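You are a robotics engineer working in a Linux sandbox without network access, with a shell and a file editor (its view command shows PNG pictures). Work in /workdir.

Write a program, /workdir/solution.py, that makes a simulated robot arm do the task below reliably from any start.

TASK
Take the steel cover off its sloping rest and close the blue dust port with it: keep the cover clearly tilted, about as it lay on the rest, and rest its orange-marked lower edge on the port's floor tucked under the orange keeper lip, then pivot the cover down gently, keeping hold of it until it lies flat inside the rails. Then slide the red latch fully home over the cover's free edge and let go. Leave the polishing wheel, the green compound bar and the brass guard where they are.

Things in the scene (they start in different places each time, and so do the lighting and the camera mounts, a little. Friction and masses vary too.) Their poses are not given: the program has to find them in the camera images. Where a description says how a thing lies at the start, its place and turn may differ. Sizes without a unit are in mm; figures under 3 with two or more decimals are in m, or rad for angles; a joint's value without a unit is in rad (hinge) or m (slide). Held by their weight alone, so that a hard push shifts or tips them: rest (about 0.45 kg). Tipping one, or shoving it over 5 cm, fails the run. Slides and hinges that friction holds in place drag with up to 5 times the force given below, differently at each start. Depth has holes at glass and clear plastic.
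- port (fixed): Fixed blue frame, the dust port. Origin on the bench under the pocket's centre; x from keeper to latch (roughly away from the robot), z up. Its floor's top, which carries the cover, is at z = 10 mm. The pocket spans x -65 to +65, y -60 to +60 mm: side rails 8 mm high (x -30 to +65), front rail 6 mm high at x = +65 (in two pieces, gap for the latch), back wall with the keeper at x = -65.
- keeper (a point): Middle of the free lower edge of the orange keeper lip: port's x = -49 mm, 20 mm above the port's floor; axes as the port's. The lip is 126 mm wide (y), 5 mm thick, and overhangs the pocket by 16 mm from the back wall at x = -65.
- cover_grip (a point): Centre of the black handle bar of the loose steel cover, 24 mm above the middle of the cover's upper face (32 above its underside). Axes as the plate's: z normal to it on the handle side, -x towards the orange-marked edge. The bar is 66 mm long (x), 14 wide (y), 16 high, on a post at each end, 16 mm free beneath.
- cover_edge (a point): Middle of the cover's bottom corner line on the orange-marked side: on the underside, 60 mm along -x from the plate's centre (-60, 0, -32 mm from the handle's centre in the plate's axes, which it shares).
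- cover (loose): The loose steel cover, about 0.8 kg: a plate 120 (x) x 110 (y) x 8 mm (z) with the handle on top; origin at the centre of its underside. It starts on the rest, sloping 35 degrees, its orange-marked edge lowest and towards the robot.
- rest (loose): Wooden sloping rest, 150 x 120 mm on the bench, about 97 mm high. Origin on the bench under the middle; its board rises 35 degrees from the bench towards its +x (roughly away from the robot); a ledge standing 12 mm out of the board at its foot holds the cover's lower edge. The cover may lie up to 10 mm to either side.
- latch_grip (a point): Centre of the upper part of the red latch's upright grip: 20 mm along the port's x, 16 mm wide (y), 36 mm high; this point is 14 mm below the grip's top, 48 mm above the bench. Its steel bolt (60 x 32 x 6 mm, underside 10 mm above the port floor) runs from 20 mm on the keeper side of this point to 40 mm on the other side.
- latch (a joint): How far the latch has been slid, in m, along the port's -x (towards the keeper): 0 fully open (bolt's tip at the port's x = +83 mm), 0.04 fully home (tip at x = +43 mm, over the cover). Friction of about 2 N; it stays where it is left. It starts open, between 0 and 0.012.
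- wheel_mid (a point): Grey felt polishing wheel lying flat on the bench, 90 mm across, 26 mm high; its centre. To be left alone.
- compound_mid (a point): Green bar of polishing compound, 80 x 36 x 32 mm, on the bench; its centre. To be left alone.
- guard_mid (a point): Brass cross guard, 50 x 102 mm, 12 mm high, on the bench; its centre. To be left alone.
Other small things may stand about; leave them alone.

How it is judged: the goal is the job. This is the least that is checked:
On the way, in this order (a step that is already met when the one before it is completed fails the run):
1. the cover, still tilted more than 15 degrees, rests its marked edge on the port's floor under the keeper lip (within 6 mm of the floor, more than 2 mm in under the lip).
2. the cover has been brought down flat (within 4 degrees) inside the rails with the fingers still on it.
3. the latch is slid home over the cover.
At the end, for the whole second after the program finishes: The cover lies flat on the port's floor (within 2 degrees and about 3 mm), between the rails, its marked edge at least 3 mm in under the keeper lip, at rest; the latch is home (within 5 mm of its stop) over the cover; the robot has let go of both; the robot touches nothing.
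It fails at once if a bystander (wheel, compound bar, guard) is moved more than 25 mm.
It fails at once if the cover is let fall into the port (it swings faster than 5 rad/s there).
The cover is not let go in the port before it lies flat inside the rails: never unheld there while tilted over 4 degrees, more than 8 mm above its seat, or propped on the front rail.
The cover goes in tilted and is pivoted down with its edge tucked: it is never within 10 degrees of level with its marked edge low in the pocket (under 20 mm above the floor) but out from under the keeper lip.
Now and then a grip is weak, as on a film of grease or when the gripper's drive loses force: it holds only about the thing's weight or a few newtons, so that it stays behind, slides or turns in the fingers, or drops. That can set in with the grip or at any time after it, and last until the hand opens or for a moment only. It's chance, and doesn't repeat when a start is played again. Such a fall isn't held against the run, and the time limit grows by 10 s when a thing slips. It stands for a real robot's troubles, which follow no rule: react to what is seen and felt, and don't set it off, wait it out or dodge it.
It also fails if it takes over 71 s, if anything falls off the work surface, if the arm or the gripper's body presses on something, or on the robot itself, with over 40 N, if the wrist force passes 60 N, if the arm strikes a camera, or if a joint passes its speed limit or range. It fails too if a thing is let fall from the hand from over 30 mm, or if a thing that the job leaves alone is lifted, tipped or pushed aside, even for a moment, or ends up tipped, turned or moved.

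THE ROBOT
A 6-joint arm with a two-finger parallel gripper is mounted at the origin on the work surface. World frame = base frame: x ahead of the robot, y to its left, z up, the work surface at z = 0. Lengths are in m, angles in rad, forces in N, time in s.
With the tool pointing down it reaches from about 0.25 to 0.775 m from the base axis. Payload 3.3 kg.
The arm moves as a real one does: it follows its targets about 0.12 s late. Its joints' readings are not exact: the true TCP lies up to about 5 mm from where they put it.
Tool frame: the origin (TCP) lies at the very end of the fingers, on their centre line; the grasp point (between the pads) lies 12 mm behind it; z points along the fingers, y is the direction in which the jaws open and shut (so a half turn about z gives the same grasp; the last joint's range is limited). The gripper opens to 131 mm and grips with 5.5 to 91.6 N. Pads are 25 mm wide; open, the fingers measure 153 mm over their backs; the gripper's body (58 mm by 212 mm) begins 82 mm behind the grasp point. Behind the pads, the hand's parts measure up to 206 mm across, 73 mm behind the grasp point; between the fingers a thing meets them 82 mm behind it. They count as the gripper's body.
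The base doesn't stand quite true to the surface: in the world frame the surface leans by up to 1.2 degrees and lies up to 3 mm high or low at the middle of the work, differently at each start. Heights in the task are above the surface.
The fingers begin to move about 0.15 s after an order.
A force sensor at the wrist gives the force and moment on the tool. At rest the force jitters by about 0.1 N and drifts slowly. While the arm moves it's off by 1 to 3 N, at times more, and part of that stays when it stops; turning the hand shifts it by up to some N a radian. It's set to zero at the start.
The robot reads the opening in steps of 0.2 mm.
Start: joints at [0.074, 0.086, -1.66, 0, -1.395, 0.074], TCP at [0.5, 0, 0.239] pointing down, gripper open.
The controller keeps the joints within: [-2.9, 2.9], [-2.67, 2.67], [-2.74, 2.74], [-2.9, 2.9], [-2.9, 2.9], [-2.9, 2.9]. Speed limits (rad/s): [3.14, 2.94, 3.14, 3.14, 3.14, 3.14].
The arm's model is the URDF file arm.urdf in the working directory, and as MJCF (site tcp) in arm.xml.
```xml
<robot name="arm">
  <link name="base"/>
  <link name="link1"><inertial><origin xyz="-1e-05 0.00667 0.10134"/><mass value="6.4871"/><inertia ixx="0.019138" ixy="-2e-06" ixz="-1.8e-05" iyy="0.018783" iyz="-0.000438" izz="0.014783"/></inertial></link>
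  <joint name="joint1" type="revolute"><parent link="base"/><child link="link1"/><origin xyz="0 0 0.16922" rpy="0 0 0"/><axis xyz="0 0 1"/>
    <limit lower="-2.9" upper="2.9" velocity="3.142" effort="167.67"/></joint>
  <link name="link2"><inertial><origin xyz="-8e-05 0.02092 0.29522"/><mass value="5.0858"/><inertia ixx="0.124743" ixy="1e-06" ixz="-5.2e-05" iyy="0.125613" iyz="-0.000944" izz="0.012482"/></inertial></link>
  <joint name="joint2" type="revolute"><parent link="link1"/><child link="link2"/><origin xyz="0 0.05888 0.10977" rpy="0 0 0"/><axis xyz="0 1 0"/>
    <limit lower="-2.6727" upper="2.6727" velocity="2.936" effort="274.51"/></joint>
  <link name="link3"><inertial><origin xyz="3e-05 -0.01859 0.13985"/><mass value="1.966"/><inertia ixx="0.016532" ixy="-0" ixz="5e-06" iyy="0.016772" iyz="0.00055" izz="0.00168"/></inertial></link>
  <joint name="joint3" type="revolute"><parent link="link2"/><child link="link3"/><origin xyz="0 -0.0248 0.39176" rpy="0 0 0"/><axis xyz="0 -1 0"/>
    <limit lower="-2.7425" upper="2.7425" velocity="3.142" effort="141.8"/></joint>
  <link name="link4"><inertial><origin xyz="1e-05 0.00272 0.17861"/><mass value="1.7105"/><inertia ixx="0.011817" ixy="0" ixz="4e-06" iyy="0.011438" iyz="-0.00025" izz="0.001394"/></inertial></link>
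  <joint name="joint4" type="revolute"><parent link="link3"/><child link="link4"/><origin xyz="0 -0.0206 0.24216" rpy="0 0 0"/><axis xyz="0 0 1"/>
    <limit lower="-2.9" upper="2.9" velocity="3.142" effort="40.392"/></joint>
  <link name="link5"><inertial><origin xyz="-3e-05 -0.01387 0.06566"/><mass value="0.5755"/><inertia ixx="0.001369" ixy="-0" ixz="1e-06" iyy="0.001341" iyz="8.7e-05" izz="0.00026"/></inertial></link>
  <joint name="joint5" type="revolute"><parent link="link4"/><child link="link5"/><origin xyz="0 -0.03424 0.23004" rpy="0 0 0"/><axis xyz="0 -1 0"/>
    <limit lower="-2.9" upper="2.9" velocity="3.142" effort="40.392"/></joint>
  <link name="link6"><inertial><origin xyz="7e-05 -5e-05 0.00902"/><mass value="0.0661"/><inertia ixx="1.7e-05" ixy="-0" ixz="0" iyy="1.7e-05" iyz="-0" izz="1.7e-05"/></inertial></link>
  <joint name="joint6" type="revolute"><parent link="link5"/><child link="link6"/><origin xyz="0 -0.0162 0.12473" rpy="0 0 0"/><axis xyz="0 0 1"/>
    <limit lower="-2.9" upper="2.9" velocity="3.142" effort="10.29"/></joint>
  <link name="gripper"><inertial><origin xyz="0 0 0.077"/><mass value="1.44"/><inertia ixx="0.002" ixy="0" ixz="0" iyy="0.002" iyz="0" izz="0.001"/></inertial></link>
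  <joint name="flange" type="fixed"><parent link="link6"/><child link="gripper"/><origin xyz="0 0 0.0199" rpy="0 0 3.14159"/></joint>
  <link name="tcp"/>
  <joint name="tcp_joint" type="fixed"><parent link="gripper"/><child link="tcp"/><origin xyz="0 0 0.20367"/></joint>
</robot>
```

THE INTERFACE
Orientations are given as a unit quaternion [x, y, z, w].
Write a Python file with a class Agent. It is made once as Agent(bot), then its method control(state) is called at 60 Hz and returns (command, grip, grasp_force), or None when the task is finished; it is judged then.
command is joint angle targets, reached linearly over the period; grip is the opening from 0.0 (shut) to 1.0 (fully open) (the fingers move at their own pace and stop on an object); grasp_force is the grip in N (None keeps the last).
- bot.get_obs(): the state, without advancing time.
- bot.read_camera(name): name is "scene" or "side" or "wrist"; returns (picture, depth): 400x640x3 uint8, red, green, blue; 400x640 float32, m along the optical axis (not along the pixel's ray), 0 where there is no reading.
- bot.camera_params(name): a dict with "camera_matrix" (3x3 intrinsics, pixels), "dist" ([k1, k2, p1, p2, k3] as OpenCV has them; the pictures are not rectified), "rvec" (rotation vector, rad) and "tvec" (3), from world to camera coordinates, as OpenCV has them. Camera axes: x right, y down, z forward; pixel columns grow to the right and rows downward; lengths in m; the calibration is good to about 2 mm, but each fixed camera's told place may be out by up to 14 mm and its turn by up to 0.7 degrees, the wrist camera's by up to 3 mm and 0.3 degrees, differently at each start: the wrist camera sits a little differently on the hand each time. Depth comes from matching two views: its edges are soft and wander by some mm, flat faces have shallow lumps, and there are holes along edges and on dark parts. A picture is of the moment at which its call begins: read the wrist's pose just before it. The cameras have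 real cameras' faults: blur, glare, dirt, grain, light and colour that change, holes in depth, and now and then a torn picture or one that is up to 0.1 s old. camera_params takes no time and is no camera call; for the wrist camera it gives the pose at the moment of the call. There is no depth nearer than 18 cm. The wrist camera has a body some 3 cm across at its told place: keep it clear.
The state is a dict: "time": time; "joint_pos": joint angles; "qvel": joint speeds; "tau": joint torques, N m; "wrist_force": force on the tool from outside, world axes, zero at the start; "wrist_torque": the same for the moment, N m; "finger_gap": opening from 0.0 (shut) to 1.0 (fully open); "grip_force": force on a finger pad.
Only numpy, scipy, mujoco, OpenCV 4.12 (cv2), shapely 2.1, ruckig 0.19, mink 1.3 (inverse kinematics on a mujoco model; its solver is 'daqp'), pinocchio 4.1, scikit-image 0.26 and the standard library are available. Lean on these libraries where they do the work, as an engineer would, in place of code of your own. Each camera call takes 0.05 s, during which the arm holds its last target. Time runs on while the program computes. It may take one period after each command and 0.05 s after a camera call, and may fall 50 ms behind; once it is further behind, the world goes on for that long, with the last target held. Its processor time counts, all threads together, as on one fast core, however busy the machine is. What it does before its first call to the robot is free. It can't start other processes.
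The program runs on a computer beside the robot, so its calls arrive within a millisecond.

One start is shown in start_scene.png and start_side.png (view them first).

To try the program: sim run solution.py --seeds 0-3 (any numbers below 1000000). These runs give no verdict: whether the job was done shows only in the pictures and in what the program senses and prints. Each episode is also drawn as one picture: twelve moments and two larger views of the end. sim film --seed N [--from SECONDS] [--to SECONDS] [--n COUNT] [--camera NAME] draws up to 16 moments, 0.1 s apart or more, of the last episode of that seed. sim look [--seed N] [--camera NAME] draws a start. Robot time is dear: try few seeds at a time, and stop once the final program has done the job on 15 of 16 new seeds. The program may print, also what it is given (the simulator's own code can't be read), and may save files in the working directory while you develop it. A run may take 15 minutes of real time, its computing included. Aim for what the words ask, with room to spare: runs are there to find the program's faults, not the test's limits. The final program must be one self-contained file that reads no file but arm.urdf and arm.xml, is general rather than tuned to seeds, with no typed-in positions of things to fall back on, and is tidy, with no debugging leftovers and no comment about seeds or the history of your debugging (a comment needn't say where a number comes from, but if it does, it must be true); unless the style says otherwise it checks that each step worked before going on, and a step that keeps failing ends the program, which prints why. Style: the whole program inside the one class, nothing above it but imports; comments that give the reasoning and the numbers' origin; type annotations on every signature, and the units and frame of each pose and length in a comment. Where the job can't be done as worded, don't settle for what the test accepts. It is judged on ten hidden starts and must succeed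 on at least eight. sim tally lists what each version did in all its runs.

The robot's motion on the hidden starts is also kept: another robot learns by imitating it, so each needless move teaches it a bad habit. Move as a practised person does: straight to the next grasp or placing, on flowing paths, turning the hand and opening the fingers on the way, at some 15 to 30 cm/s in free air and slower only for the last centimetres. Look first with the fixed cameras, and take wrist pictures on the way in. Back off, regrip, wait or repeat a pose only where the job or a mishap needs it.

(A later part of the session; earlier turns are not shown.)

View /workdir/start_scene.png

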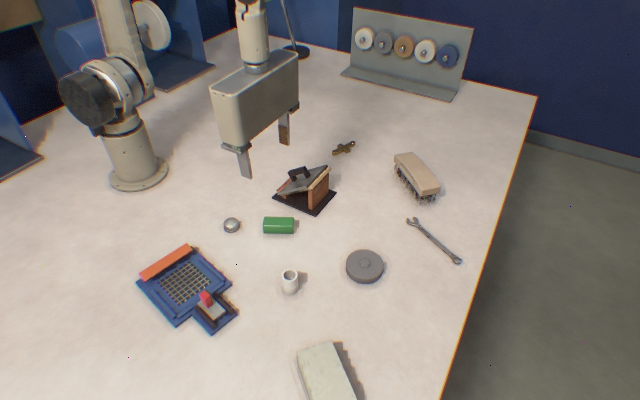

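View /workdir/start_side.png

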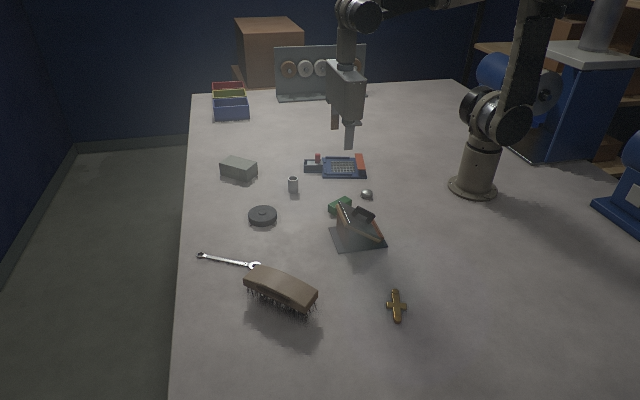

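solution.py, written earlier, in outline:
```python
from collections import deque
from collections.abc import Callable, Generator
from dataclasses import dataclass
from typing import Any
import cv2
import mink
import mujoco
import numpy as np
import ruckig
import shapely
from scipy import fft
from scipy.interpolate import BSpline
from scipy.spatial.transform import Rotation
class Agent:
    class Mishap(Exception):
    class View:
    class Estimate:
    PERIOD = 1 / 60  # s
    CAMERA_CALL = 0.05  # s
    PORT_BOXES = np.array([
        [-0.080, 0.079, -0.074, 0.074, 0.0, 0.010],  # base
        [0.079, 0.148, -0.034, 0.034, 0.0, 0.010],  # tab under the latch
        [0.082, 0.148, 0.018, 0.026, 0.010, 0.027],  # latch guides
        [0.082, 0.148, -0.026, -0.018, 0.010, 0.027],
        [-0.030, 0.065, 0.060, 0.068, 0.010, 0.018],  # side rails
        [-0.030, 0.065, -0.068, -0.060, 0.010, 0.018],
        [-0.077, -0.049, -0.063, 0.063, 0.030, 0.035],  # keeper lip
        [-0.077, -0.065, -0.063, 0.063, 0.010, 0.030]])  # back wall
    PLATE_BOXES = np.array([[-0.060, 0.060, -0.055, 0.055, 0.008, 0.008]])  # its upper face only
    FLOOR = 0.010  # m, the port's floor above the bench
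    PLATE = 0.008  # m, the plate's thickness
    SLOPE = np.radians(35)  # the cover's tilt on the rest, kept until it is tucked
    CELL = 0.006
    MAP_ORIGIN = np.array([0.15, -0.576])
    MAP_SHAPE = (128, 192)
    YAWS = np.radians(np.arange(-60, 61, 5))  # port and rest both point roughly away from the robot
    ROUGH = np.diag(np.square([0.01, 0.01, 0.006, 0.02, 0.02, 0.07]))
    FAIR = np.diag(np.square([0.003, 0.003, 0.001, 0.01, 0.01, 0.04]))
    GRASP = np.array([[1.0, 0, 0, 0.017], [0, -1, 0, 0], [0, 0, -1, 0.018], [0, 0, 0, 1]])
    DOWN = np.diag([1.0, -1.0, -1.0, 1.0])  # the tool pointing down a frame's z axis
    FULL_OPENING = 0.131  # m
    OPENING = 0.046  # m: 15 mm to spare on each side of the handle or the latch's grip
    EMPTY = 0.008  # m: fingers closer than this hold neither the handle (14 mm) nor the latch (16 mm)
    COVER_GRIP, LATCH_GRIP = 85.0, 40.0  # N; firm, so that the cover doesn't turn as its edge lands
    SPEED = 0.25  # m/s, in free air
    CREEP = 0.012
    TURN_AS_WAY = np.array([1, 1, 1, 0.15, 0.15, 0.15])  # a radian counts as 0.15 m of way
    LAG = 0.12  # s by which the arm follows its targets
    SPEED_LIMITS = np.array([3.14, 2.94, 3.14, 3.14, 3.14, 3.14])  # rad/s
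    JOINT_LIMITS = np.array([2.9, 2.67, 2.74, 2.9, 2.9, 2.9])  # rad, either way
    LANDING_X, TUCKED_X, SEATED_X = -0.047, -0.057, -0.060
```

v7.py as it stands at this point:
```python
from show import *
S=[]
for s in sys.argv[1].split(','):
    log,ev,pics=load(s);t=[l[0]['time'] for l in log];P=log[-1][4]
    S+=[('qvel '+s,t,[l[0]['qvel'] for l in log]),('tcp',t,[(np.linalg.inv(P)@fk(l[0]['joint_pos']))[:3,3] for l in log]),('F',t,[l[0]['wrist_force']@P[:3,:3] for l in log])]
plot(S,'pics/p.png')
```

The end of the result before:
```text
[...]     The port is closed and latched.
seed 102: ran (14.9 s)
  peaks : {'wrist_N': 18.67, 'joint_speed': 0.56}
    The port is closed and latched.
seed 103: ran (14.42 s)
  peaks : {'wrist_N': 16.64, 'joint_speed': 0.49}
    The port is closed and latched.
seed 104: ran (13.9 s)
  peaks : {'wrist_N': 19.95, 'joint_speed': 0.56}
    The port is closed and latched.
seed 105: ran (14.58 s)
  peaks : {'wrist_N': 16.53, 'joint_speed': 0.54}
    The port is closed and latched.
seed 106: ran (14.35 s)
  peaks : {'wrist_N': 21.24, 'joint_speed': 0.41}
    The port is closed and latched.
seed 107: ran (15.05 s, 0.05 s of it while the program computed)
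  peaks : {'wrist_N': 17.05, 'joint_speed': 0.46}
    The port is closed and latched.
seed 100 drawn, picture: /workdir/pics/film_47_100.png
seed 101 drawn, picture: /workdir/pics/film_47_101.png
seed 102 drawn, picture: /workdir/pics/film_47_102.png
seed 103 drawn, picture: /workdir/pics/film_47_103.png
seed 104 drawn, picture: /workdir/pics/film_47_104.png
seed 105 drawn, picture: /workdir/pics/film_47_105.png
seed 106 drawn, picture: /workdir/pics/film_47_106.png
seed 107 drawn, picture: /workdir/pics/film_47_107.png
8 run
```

```bash
cd /workdir; sim run solution.py --seeds 108-115 | grep -v "printed:\|drawn" | sed 's/(forces smoothed.*limit)//'
python - <<'E'
import cv2,glob,numpy as np
t=[]
for s in range(100,116):
    im=cv2.imread(glob.glob(f'pics/film_*_{s}.png')[0]);w=im[675:,:600][40:390,110:450];w=(255*(w/255.)**.8).astype(np.uint8);cv2.putText(w,str(s),(5,20),0,.7,(0,255,255),2)
    t.append(np.hstack([w[:,40:300],cv2.resize(im[450:675,900:1200][20:,20:260],(410,350))]))
cv2.imwrite('pics/p.png',np.vstack([np.hstack(t[i:i+3]+[t[0]*0]*(3-len(t[i:i+3]))) for i in range(0,16,3)]))
E
```

View /workdir/pics/p.png

```text
seed 108: ran (14.5 s)
  peaks : {'wrist_N': 16.14, 'joint_speed': 0.58}
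    The port is closed and latched.
seed 109: ran (14.62 s)
  peaks : {'wrist_N': 21.23, 'joint_speed': 0.53}
    The port is closed and latched.
seed 110: ran (13.92 s)
  peaks : {'wrist_N': 21.09, 'joint_speed': 0.46}
    The port is closed and latched.
seed 111: ran (13.68 s)
  peaks : {'wrist_N': 19.25, 'joint_speed': 0.65}
    The port is closed and latched.
seed 112: ran (13.87 s)
  peaks : {'wrist_N': 18.59, 'joint_speed': 0.59}
    The port is closed and latched.
seed 113: ran (13.83 s)
  peaks : {'wrist_N': 20.88, 'joint_speed': 0.41}
    The port is closed and latched.
seed 114: ran (15.47 s, 0.05 s of it while the program computed)
  peaks : {'wrist_N': 18.9, 'joint_speed': 0.57}
    The port is closed and latched.
seed 115: ran (14.25 s)
  peaks : {'wrist_N': 19.67, 'joint_speed': 0.57}
    The port is closed and latched.
8 run
```

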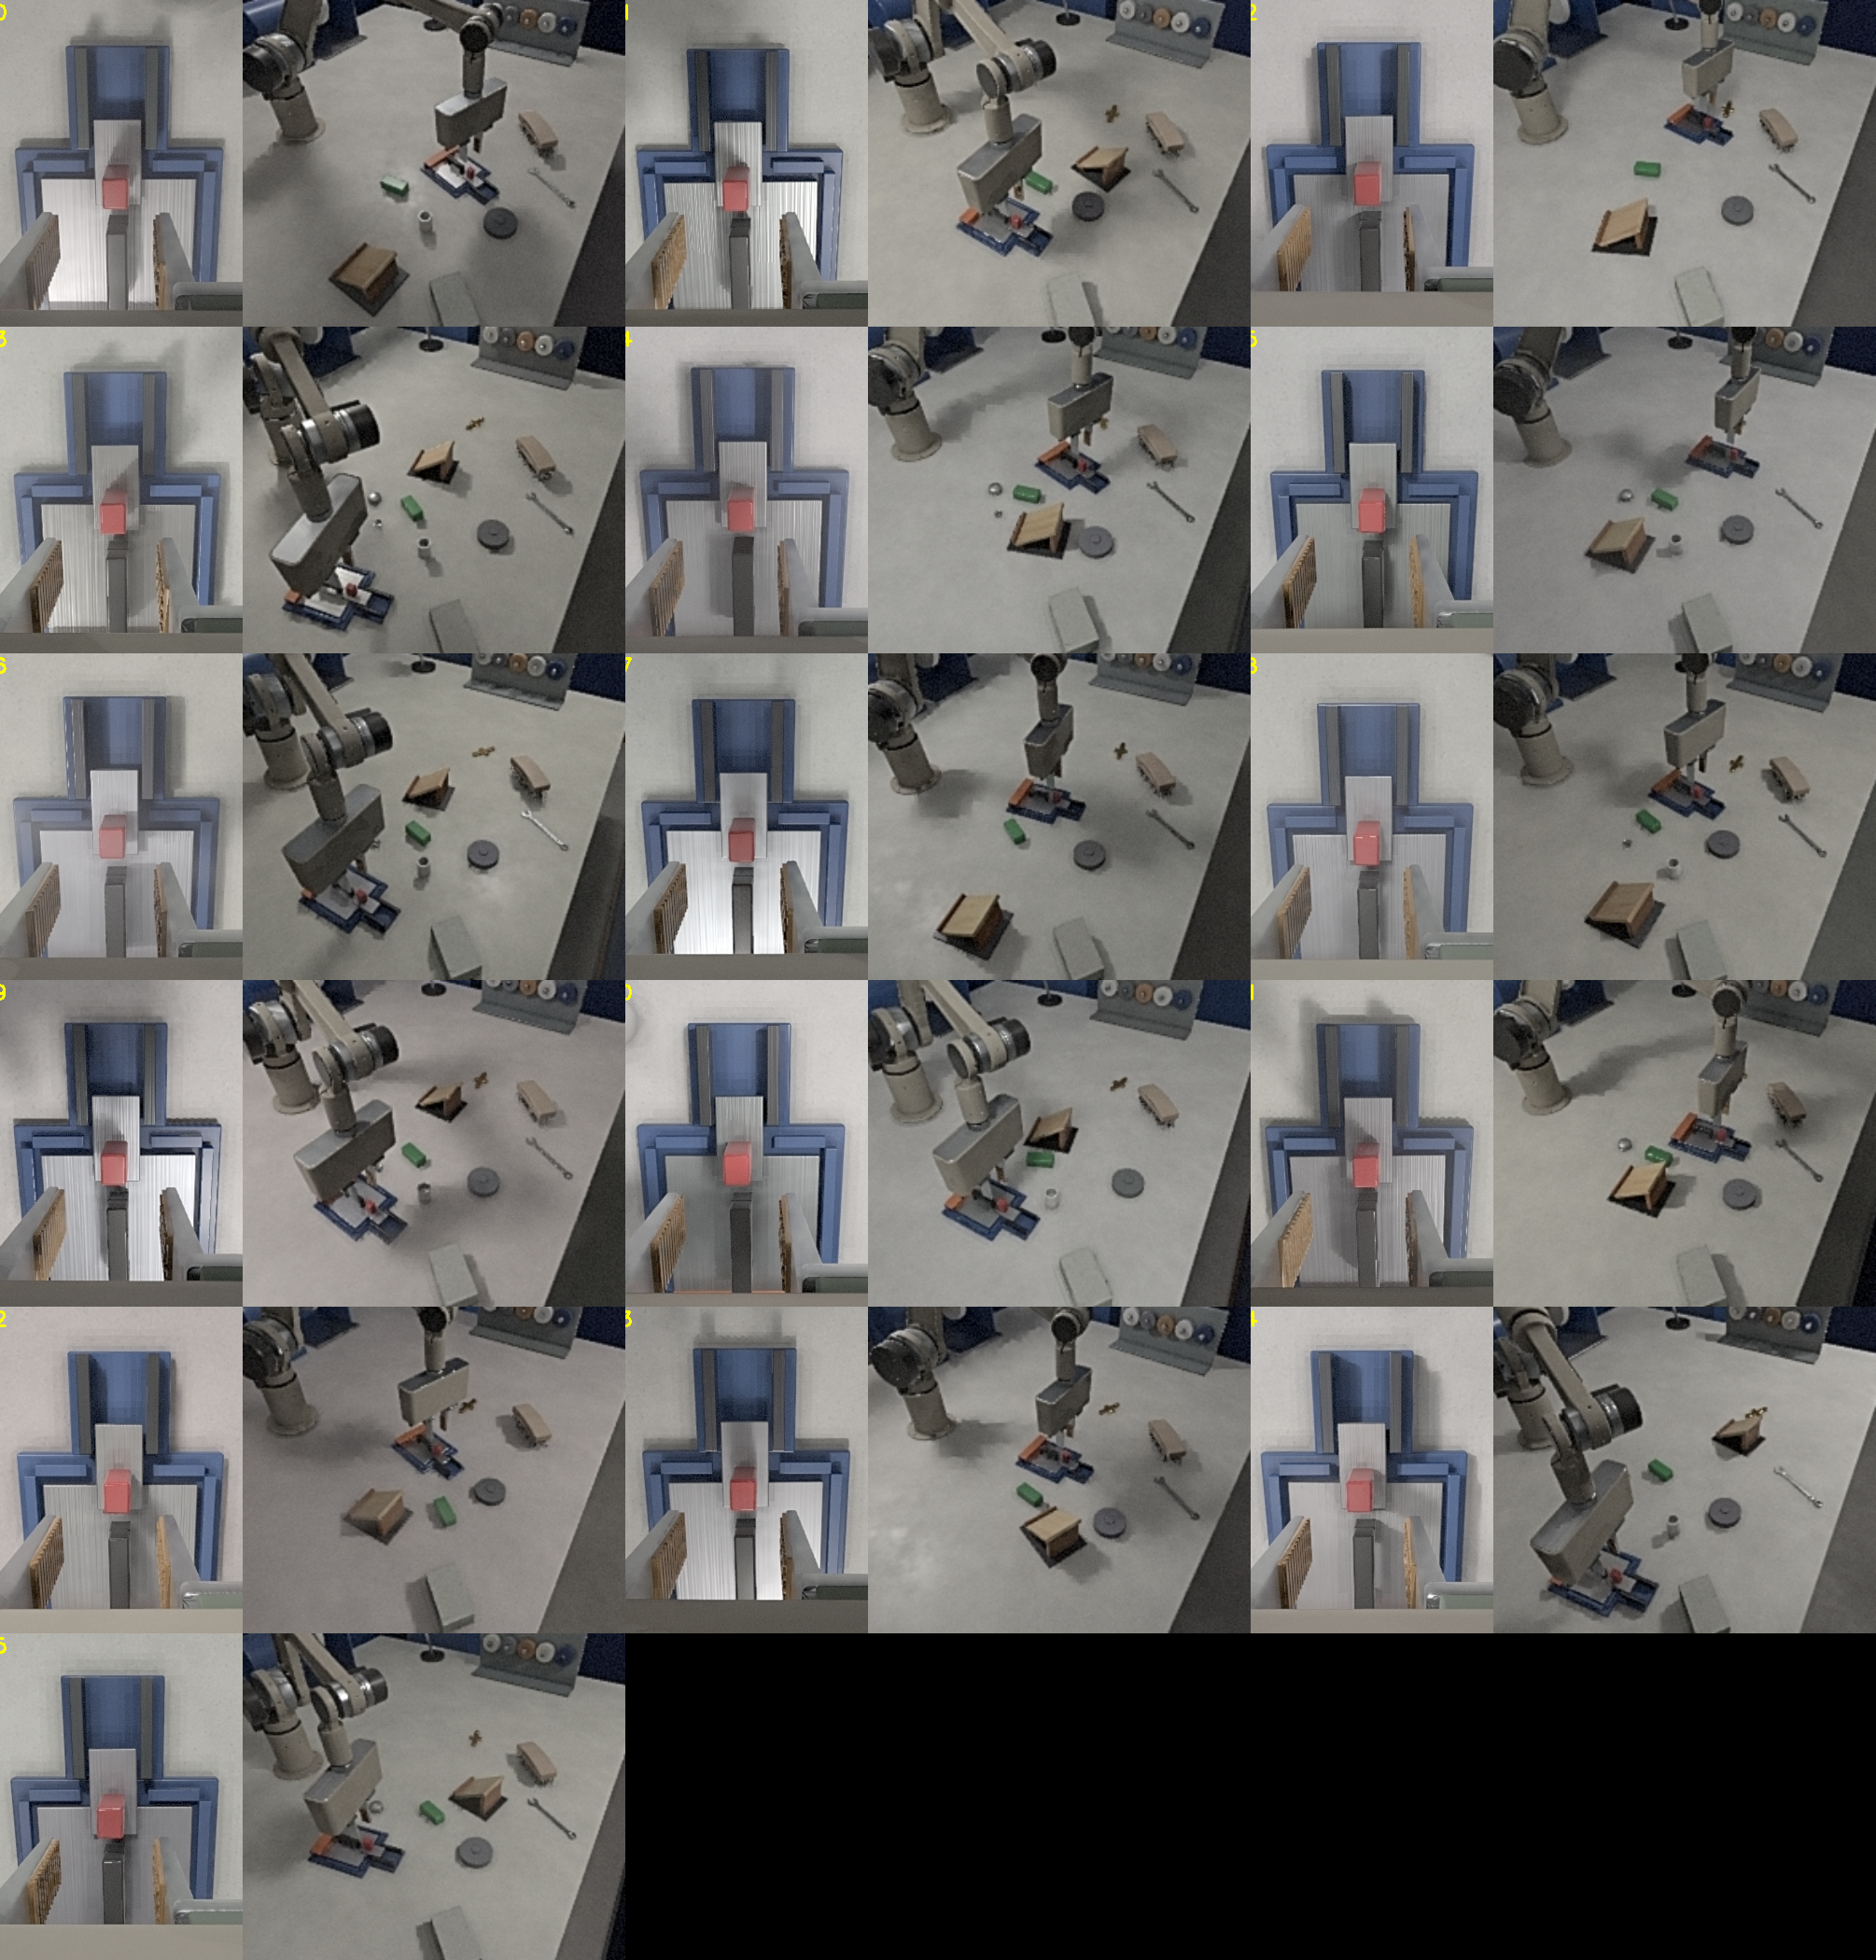

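```bash
cd /workdir; python - <<'E'
import cv2,glob,numpy as np,ast,re
t=[]
for s in range(100,116):
    im=cv2.imread(glob.glob(f'pics/film_*_{s}.png')[0]);g=lambda x:cv2.GaussianBlur(cv2.cvtColor(x,6),(3,3),0).astype(float)
    a,b=g(im[:225,:300]),g(im[450:675,900:1200]);b*=np.median(a)/np.median(b)
    t.append(cv2.resize(np.clip(np.dstack([a,a,b])*1.3,0,255).astype(np.uint8)[45:,40:260],None,fx=2,fy=2))
cv2.imwrite('pics/p.png',np.vstack([np.hstack(t[i:i+4]) for i in range(0,16,4)]))
src=open('solution.py').read();m=ast.parse(src);print([type(n).__name__ for n in m.body][-2:])
for f in ast.walk(m):
    if isinstance(f,ast.FunctionDef) and (f.returns is None or any(a.annotation is None for a in f.args.args if a.arg!='self')): print('unannotated',f.name)
import solution;A=solution.Agent(None)
print('missing',[n for n in set(re.findall(r'self\.(\w+)',src)) if not hasattr(A,n)])
print('unused',[n for n in vars(solution.Agent) if not n.startswith('__') and len(re.findall(r'\b'+n+r'\b',src))<2])
E
sim tally | tail -25; sed -n 48,135p solution.py
```

View /workdir/pics/p.png

```text
['ImportFrom', 'ClassDef']
missing []
unused []
version 1, probe.py: 8 runs, on seeds 0-7; peak wrist force 0 N, highest fall 0 mm, largest shift of a thing to be left alone 0 mm
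version 2, probe2.py: 2 runs, on seeds 4-5; peak wrist force 11 N, highest fall 0 mm, largest shift of a thing to be left alone 4 mm
version 3, dev.py: 2 runs, on seeds 4-5; peak wrist force 20 N, highest fall 0 mm, largest shift of a thing to be left alone 1 mm
version 4, dev.py: 5 runs, on seeds 0-4; peak wrist force 54 N, highest fall 0 mm, largest shift of a thing to be left alone 2 mm
version 5, dev.py: 4 runs, on seeds 0-1,4,6; peak wrist force 22 N, highest fall 0 mm, largest shift of a thing to be left alone 3 mm
version 6, dev.py: 4 runs, on seeds 7-10; peak wrist force 22 N, highest fall 0 mm, largest shift of a thing to be left alone 1 mm
version 7, dev.py: 4 runs, on seeds 7-10; peak wrist force 64 N, highest fall 91 mm, largest shift of a thing to be left alone 156 mm
version 8, dev.py: 4 runs, on seeds 7-10; peak wrist force 22 N, highest fall 26 mm, largest shift of a thing to be left alone 2 mm
version 9, dev.py: 6 runs, on seeds 0-3,5-6; peak wrist force 21 N, highest fall 66 mm, largest shift of a thing to be left alone 38 mm
version 10, solution.py as it stands: 16 runs, on seeds 100-115; peak wrist force 21 N, highest fall 0 mm, largest shift of a thing to be left alone 2 mm

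    # Shapes as boxes (x0, x1, y0, y1, z0, z1), m, each in its thing's frame. The pocket, the lip's
    # free edge and the cover are from the task; the rest was measured in wrist pictures.
    PORT_BOXES = np.array([
        [-0.080, 0.079, -0.074, 0.074, 0.0, 0.010],  # base
        [0.079, 0.148, -0.034, 0.034, 0.0, 0.010],  # tab under the latch
        [0.082, 0.148, 0.018, 0.026, 0.010, 0.027],  # latch guides
        [0.082, 0.148, -0.026, -0.018, 0.010, 0.027],
        [-0.030, 0.065, 0.060, 0.068, 0.010, 0.018],  # side rails
        [-0.030, 0.065, -0.068, -0.060, 0.010, 0.018],
        [-0.077, -0.049, -0.063, 0.063, 0.030, 0.035],  # keeper lip
        [-0.077, -0.065, -0.063, 0.063, 0.010, 0.030]])  # back wall
    PLATE_BOXES = np.array([[-0.060, 0.060, -0.055, 0.055, 0.008, 0.008]])  # its upper face only
    FLOOR = 0.010  # m, the port's floor above the bench
    PLATE = 0.008  # m, the plate's thickness
    SLOPE = np.radians(35)  # the cover's tilt on the rest, kept until it is tucked

    # Height map for the first search, over the work area: cell and corner in m, world frame.
    CELL = 0.006
    MAP_ORIGIN = np.array([0.15, -0.576])
    MAP_SHAPE = (128, 192)
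    YAWS = np.radians(np.arange(-60, 61, 5))  # port and rest both point roughly away from the robot

    # Covariances of a pose from the height map, and of one from a close but indirect look.
    ROUGH = np.diag(np.square([0.01, 0.01, 0.006, 0.02, 0.02, 0.07]))
    FAIR = np.diag(np.square([0.003, 0.003, 0.001, 0.01, 0.01, 0.04]))

    # The tool's pose in the cover's frame. The tips stop 10 mm short of the plate. The grasp is
    # 17 mm up the bar, which at 35 degrees is straight above the plate's centre of mass
    # (roughly 25 mm under the bar's centre), so the cover's weight doesn't twist it in the fingers.
    GRASP = np.array([[1.0, 0, 0, 0.017], [0, -1, 0, 0], [0, 0, -1, 0.018], [0, 0, 0, 1]])
    DOWN = np.diag([1.0, -1.0, -1.0, 1.0])  # the tool pointing down a frame's z axis
    FULL_OPENING = 0.131  # m
    OPENING = 0.046  # m: 15 mm to spare on each side of the handle or the latch's grip
    EMPTY = 0.008  # m: fingers closer than this hold neither the handle (14 mm) nor the latch (16 mm)
    COVER_GRIP, LATCH_GRIP = 85.0, 40.0  # N; firm, so that the cover doesn't turn as its edge lands
    SPEED = 0.25  # m/s, in free air
    # m/s, when a touch is expected. The arm runs on 1.5 mm in its lag, and yields at about 3 N/mm.
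    CREEP = 0.012
    TURN_AS_WAY = np.array([1, 1, 1, 0.15, 0.15, 0.15])  # a radian counts as 0.15 m of way
    LAG = 0.12  # s by which the arm follows its targets
    SPEED_LIMITS = np.array([3.14, 2.94, 3.14, 3.14, 3.14, 3.14])  # rad/s
    JOINT_LIMITS = np.array([2.9, 2.67, 2.74, 2.9, 2.9, 2.9])  # rad, either way

    # The marked edge's x in the port's frame, m. It comes down in front of the lip (-49 mm) and slides in
    # until the tilted plate's upper corner is 3 mm from the back wall. As the plate comes down that
    # corner leaves the wall, and the edge moves on to where the cover has 5 mm at either end.
    LANDING_X, TUCKED_X, SEATED_X = -0.047, -0.057, -0.060
    # The way in, as port's (x, z) per m: at 40 degrees, nearly along the plate's own plane, the
    # plate passes the lip with some 7 mm to spare.
    GLIDE = np.array([np.cos(np.radians(40)), np.sin(np.radians(40))])
    HOVER = 0.002  # m above the floor, from where the edge feels its way down
    LATCH_OPEN_X = 0.103  # m, port's frame: the grip's centre with the latch fully open
    LATCH_TRAVEL = 0.040  # m
    TRIES = 5

    def __init__(self, bot: Any) -> None:
        self.bot = bot
        model = mujoco.MjModel.from_xml_path("arm.xml")
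        self.target = mink.Configuration(model)  # the joint targets
        self.scratch = mink.Configuration(model)
        self.reach_task = mink.FrameTask("tcp", "site", position_cost=1.0, orientation_cost=0.5)
        self.rays: dict[str, np.ndarray] = {}  # per camera: each pixel's ray at 1 m of depth
        self._prepare_models()

        self.state: dict[str, Any] = {}
        self.dt = self.PERIOD  # s since the previous command
        self.command = np.eye(4)  # the tool's commanded pose
        self.joint_speed = np.zeros(6)  # commanded, rad/s
        self.opening = self.FULL_OPENING  # commanded, m
        self.squeeze = self.COVER_GRIP  # commanded, N
        self.forces: deque[np.ndarray] = deque(maxlen=24)  # the latest wrist forces, N, world frame

        self.port = self.Estimate(np.eye(4), np.eye(6))
        self.cover = self.Estimate(np.eye(4), np.eye(6))  # where it lies while it isn't held
        self.held: np.ndarray | None = None  # the cover's pose in the tool's frame while it is
        self.just_lifted = False  # whether the held cover is still close over where it lay
        self.tucked = False  # whether, in this grip, its edge has been slid under the lip
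        self.seated = False  # whether it has then come down flat, still in the fingers
        self.centre = 0.0  # m, cover's frame: the TCP's apparent y while on the bar, i.e. the camera's error
        self.last_camera = np.zeros(3)  # m, world frame: where the last wrist picture was taken
        self.latch = 0.006  # m slid; the middle of its starting range until it is seen
        self.job = self._job()

    def control(self, state: dict[str, Any]) -> tuple[np.ndarray, float, float] | None:
        """One control period: joint targets (rad), opening (0 to 1) and grip force (N)."""
        self.state = state
        self.forces.append(np.asarray(state["wrist_force"], float))
```

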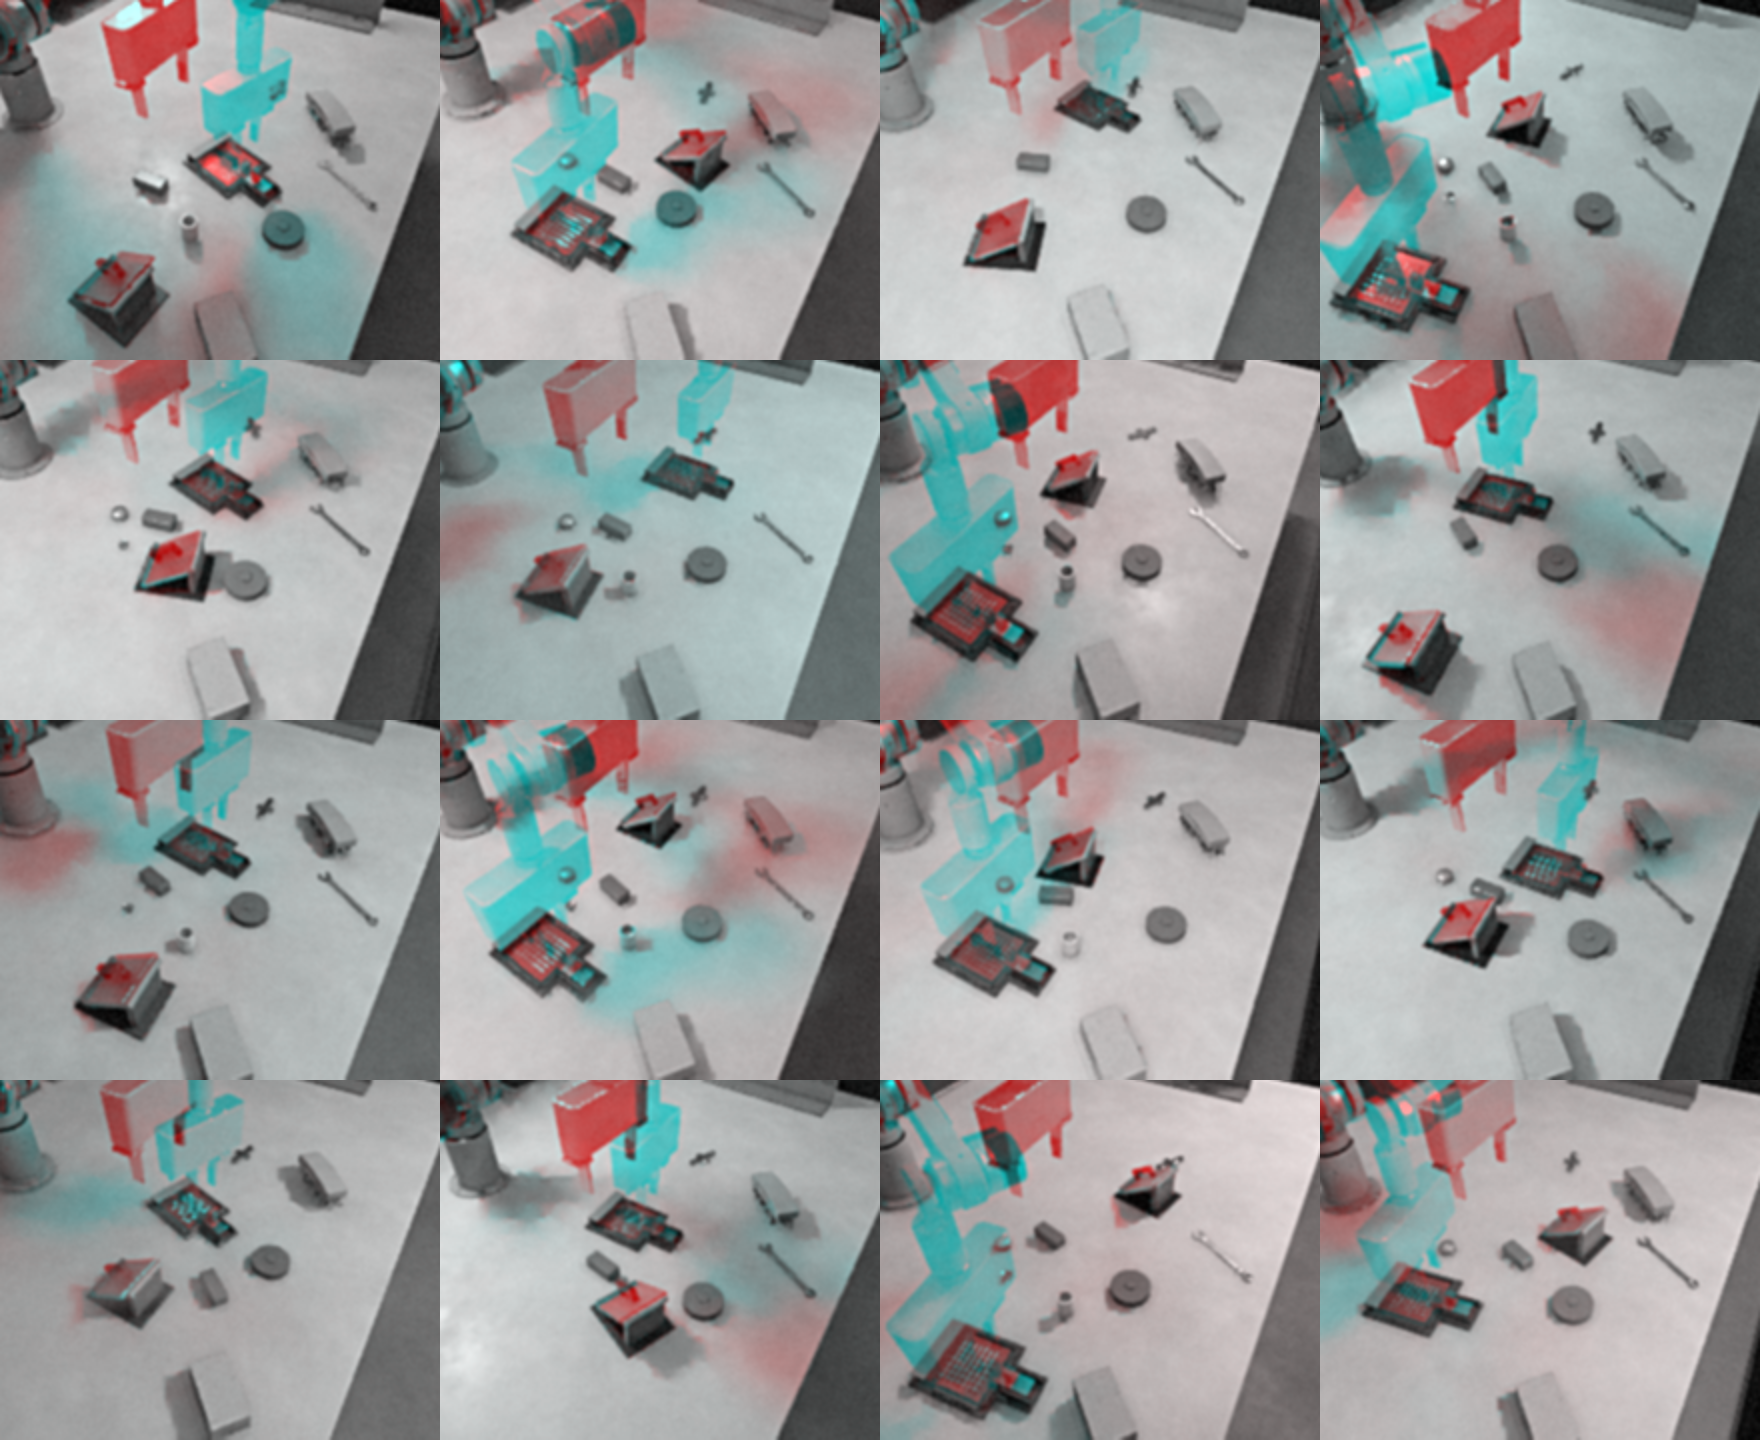

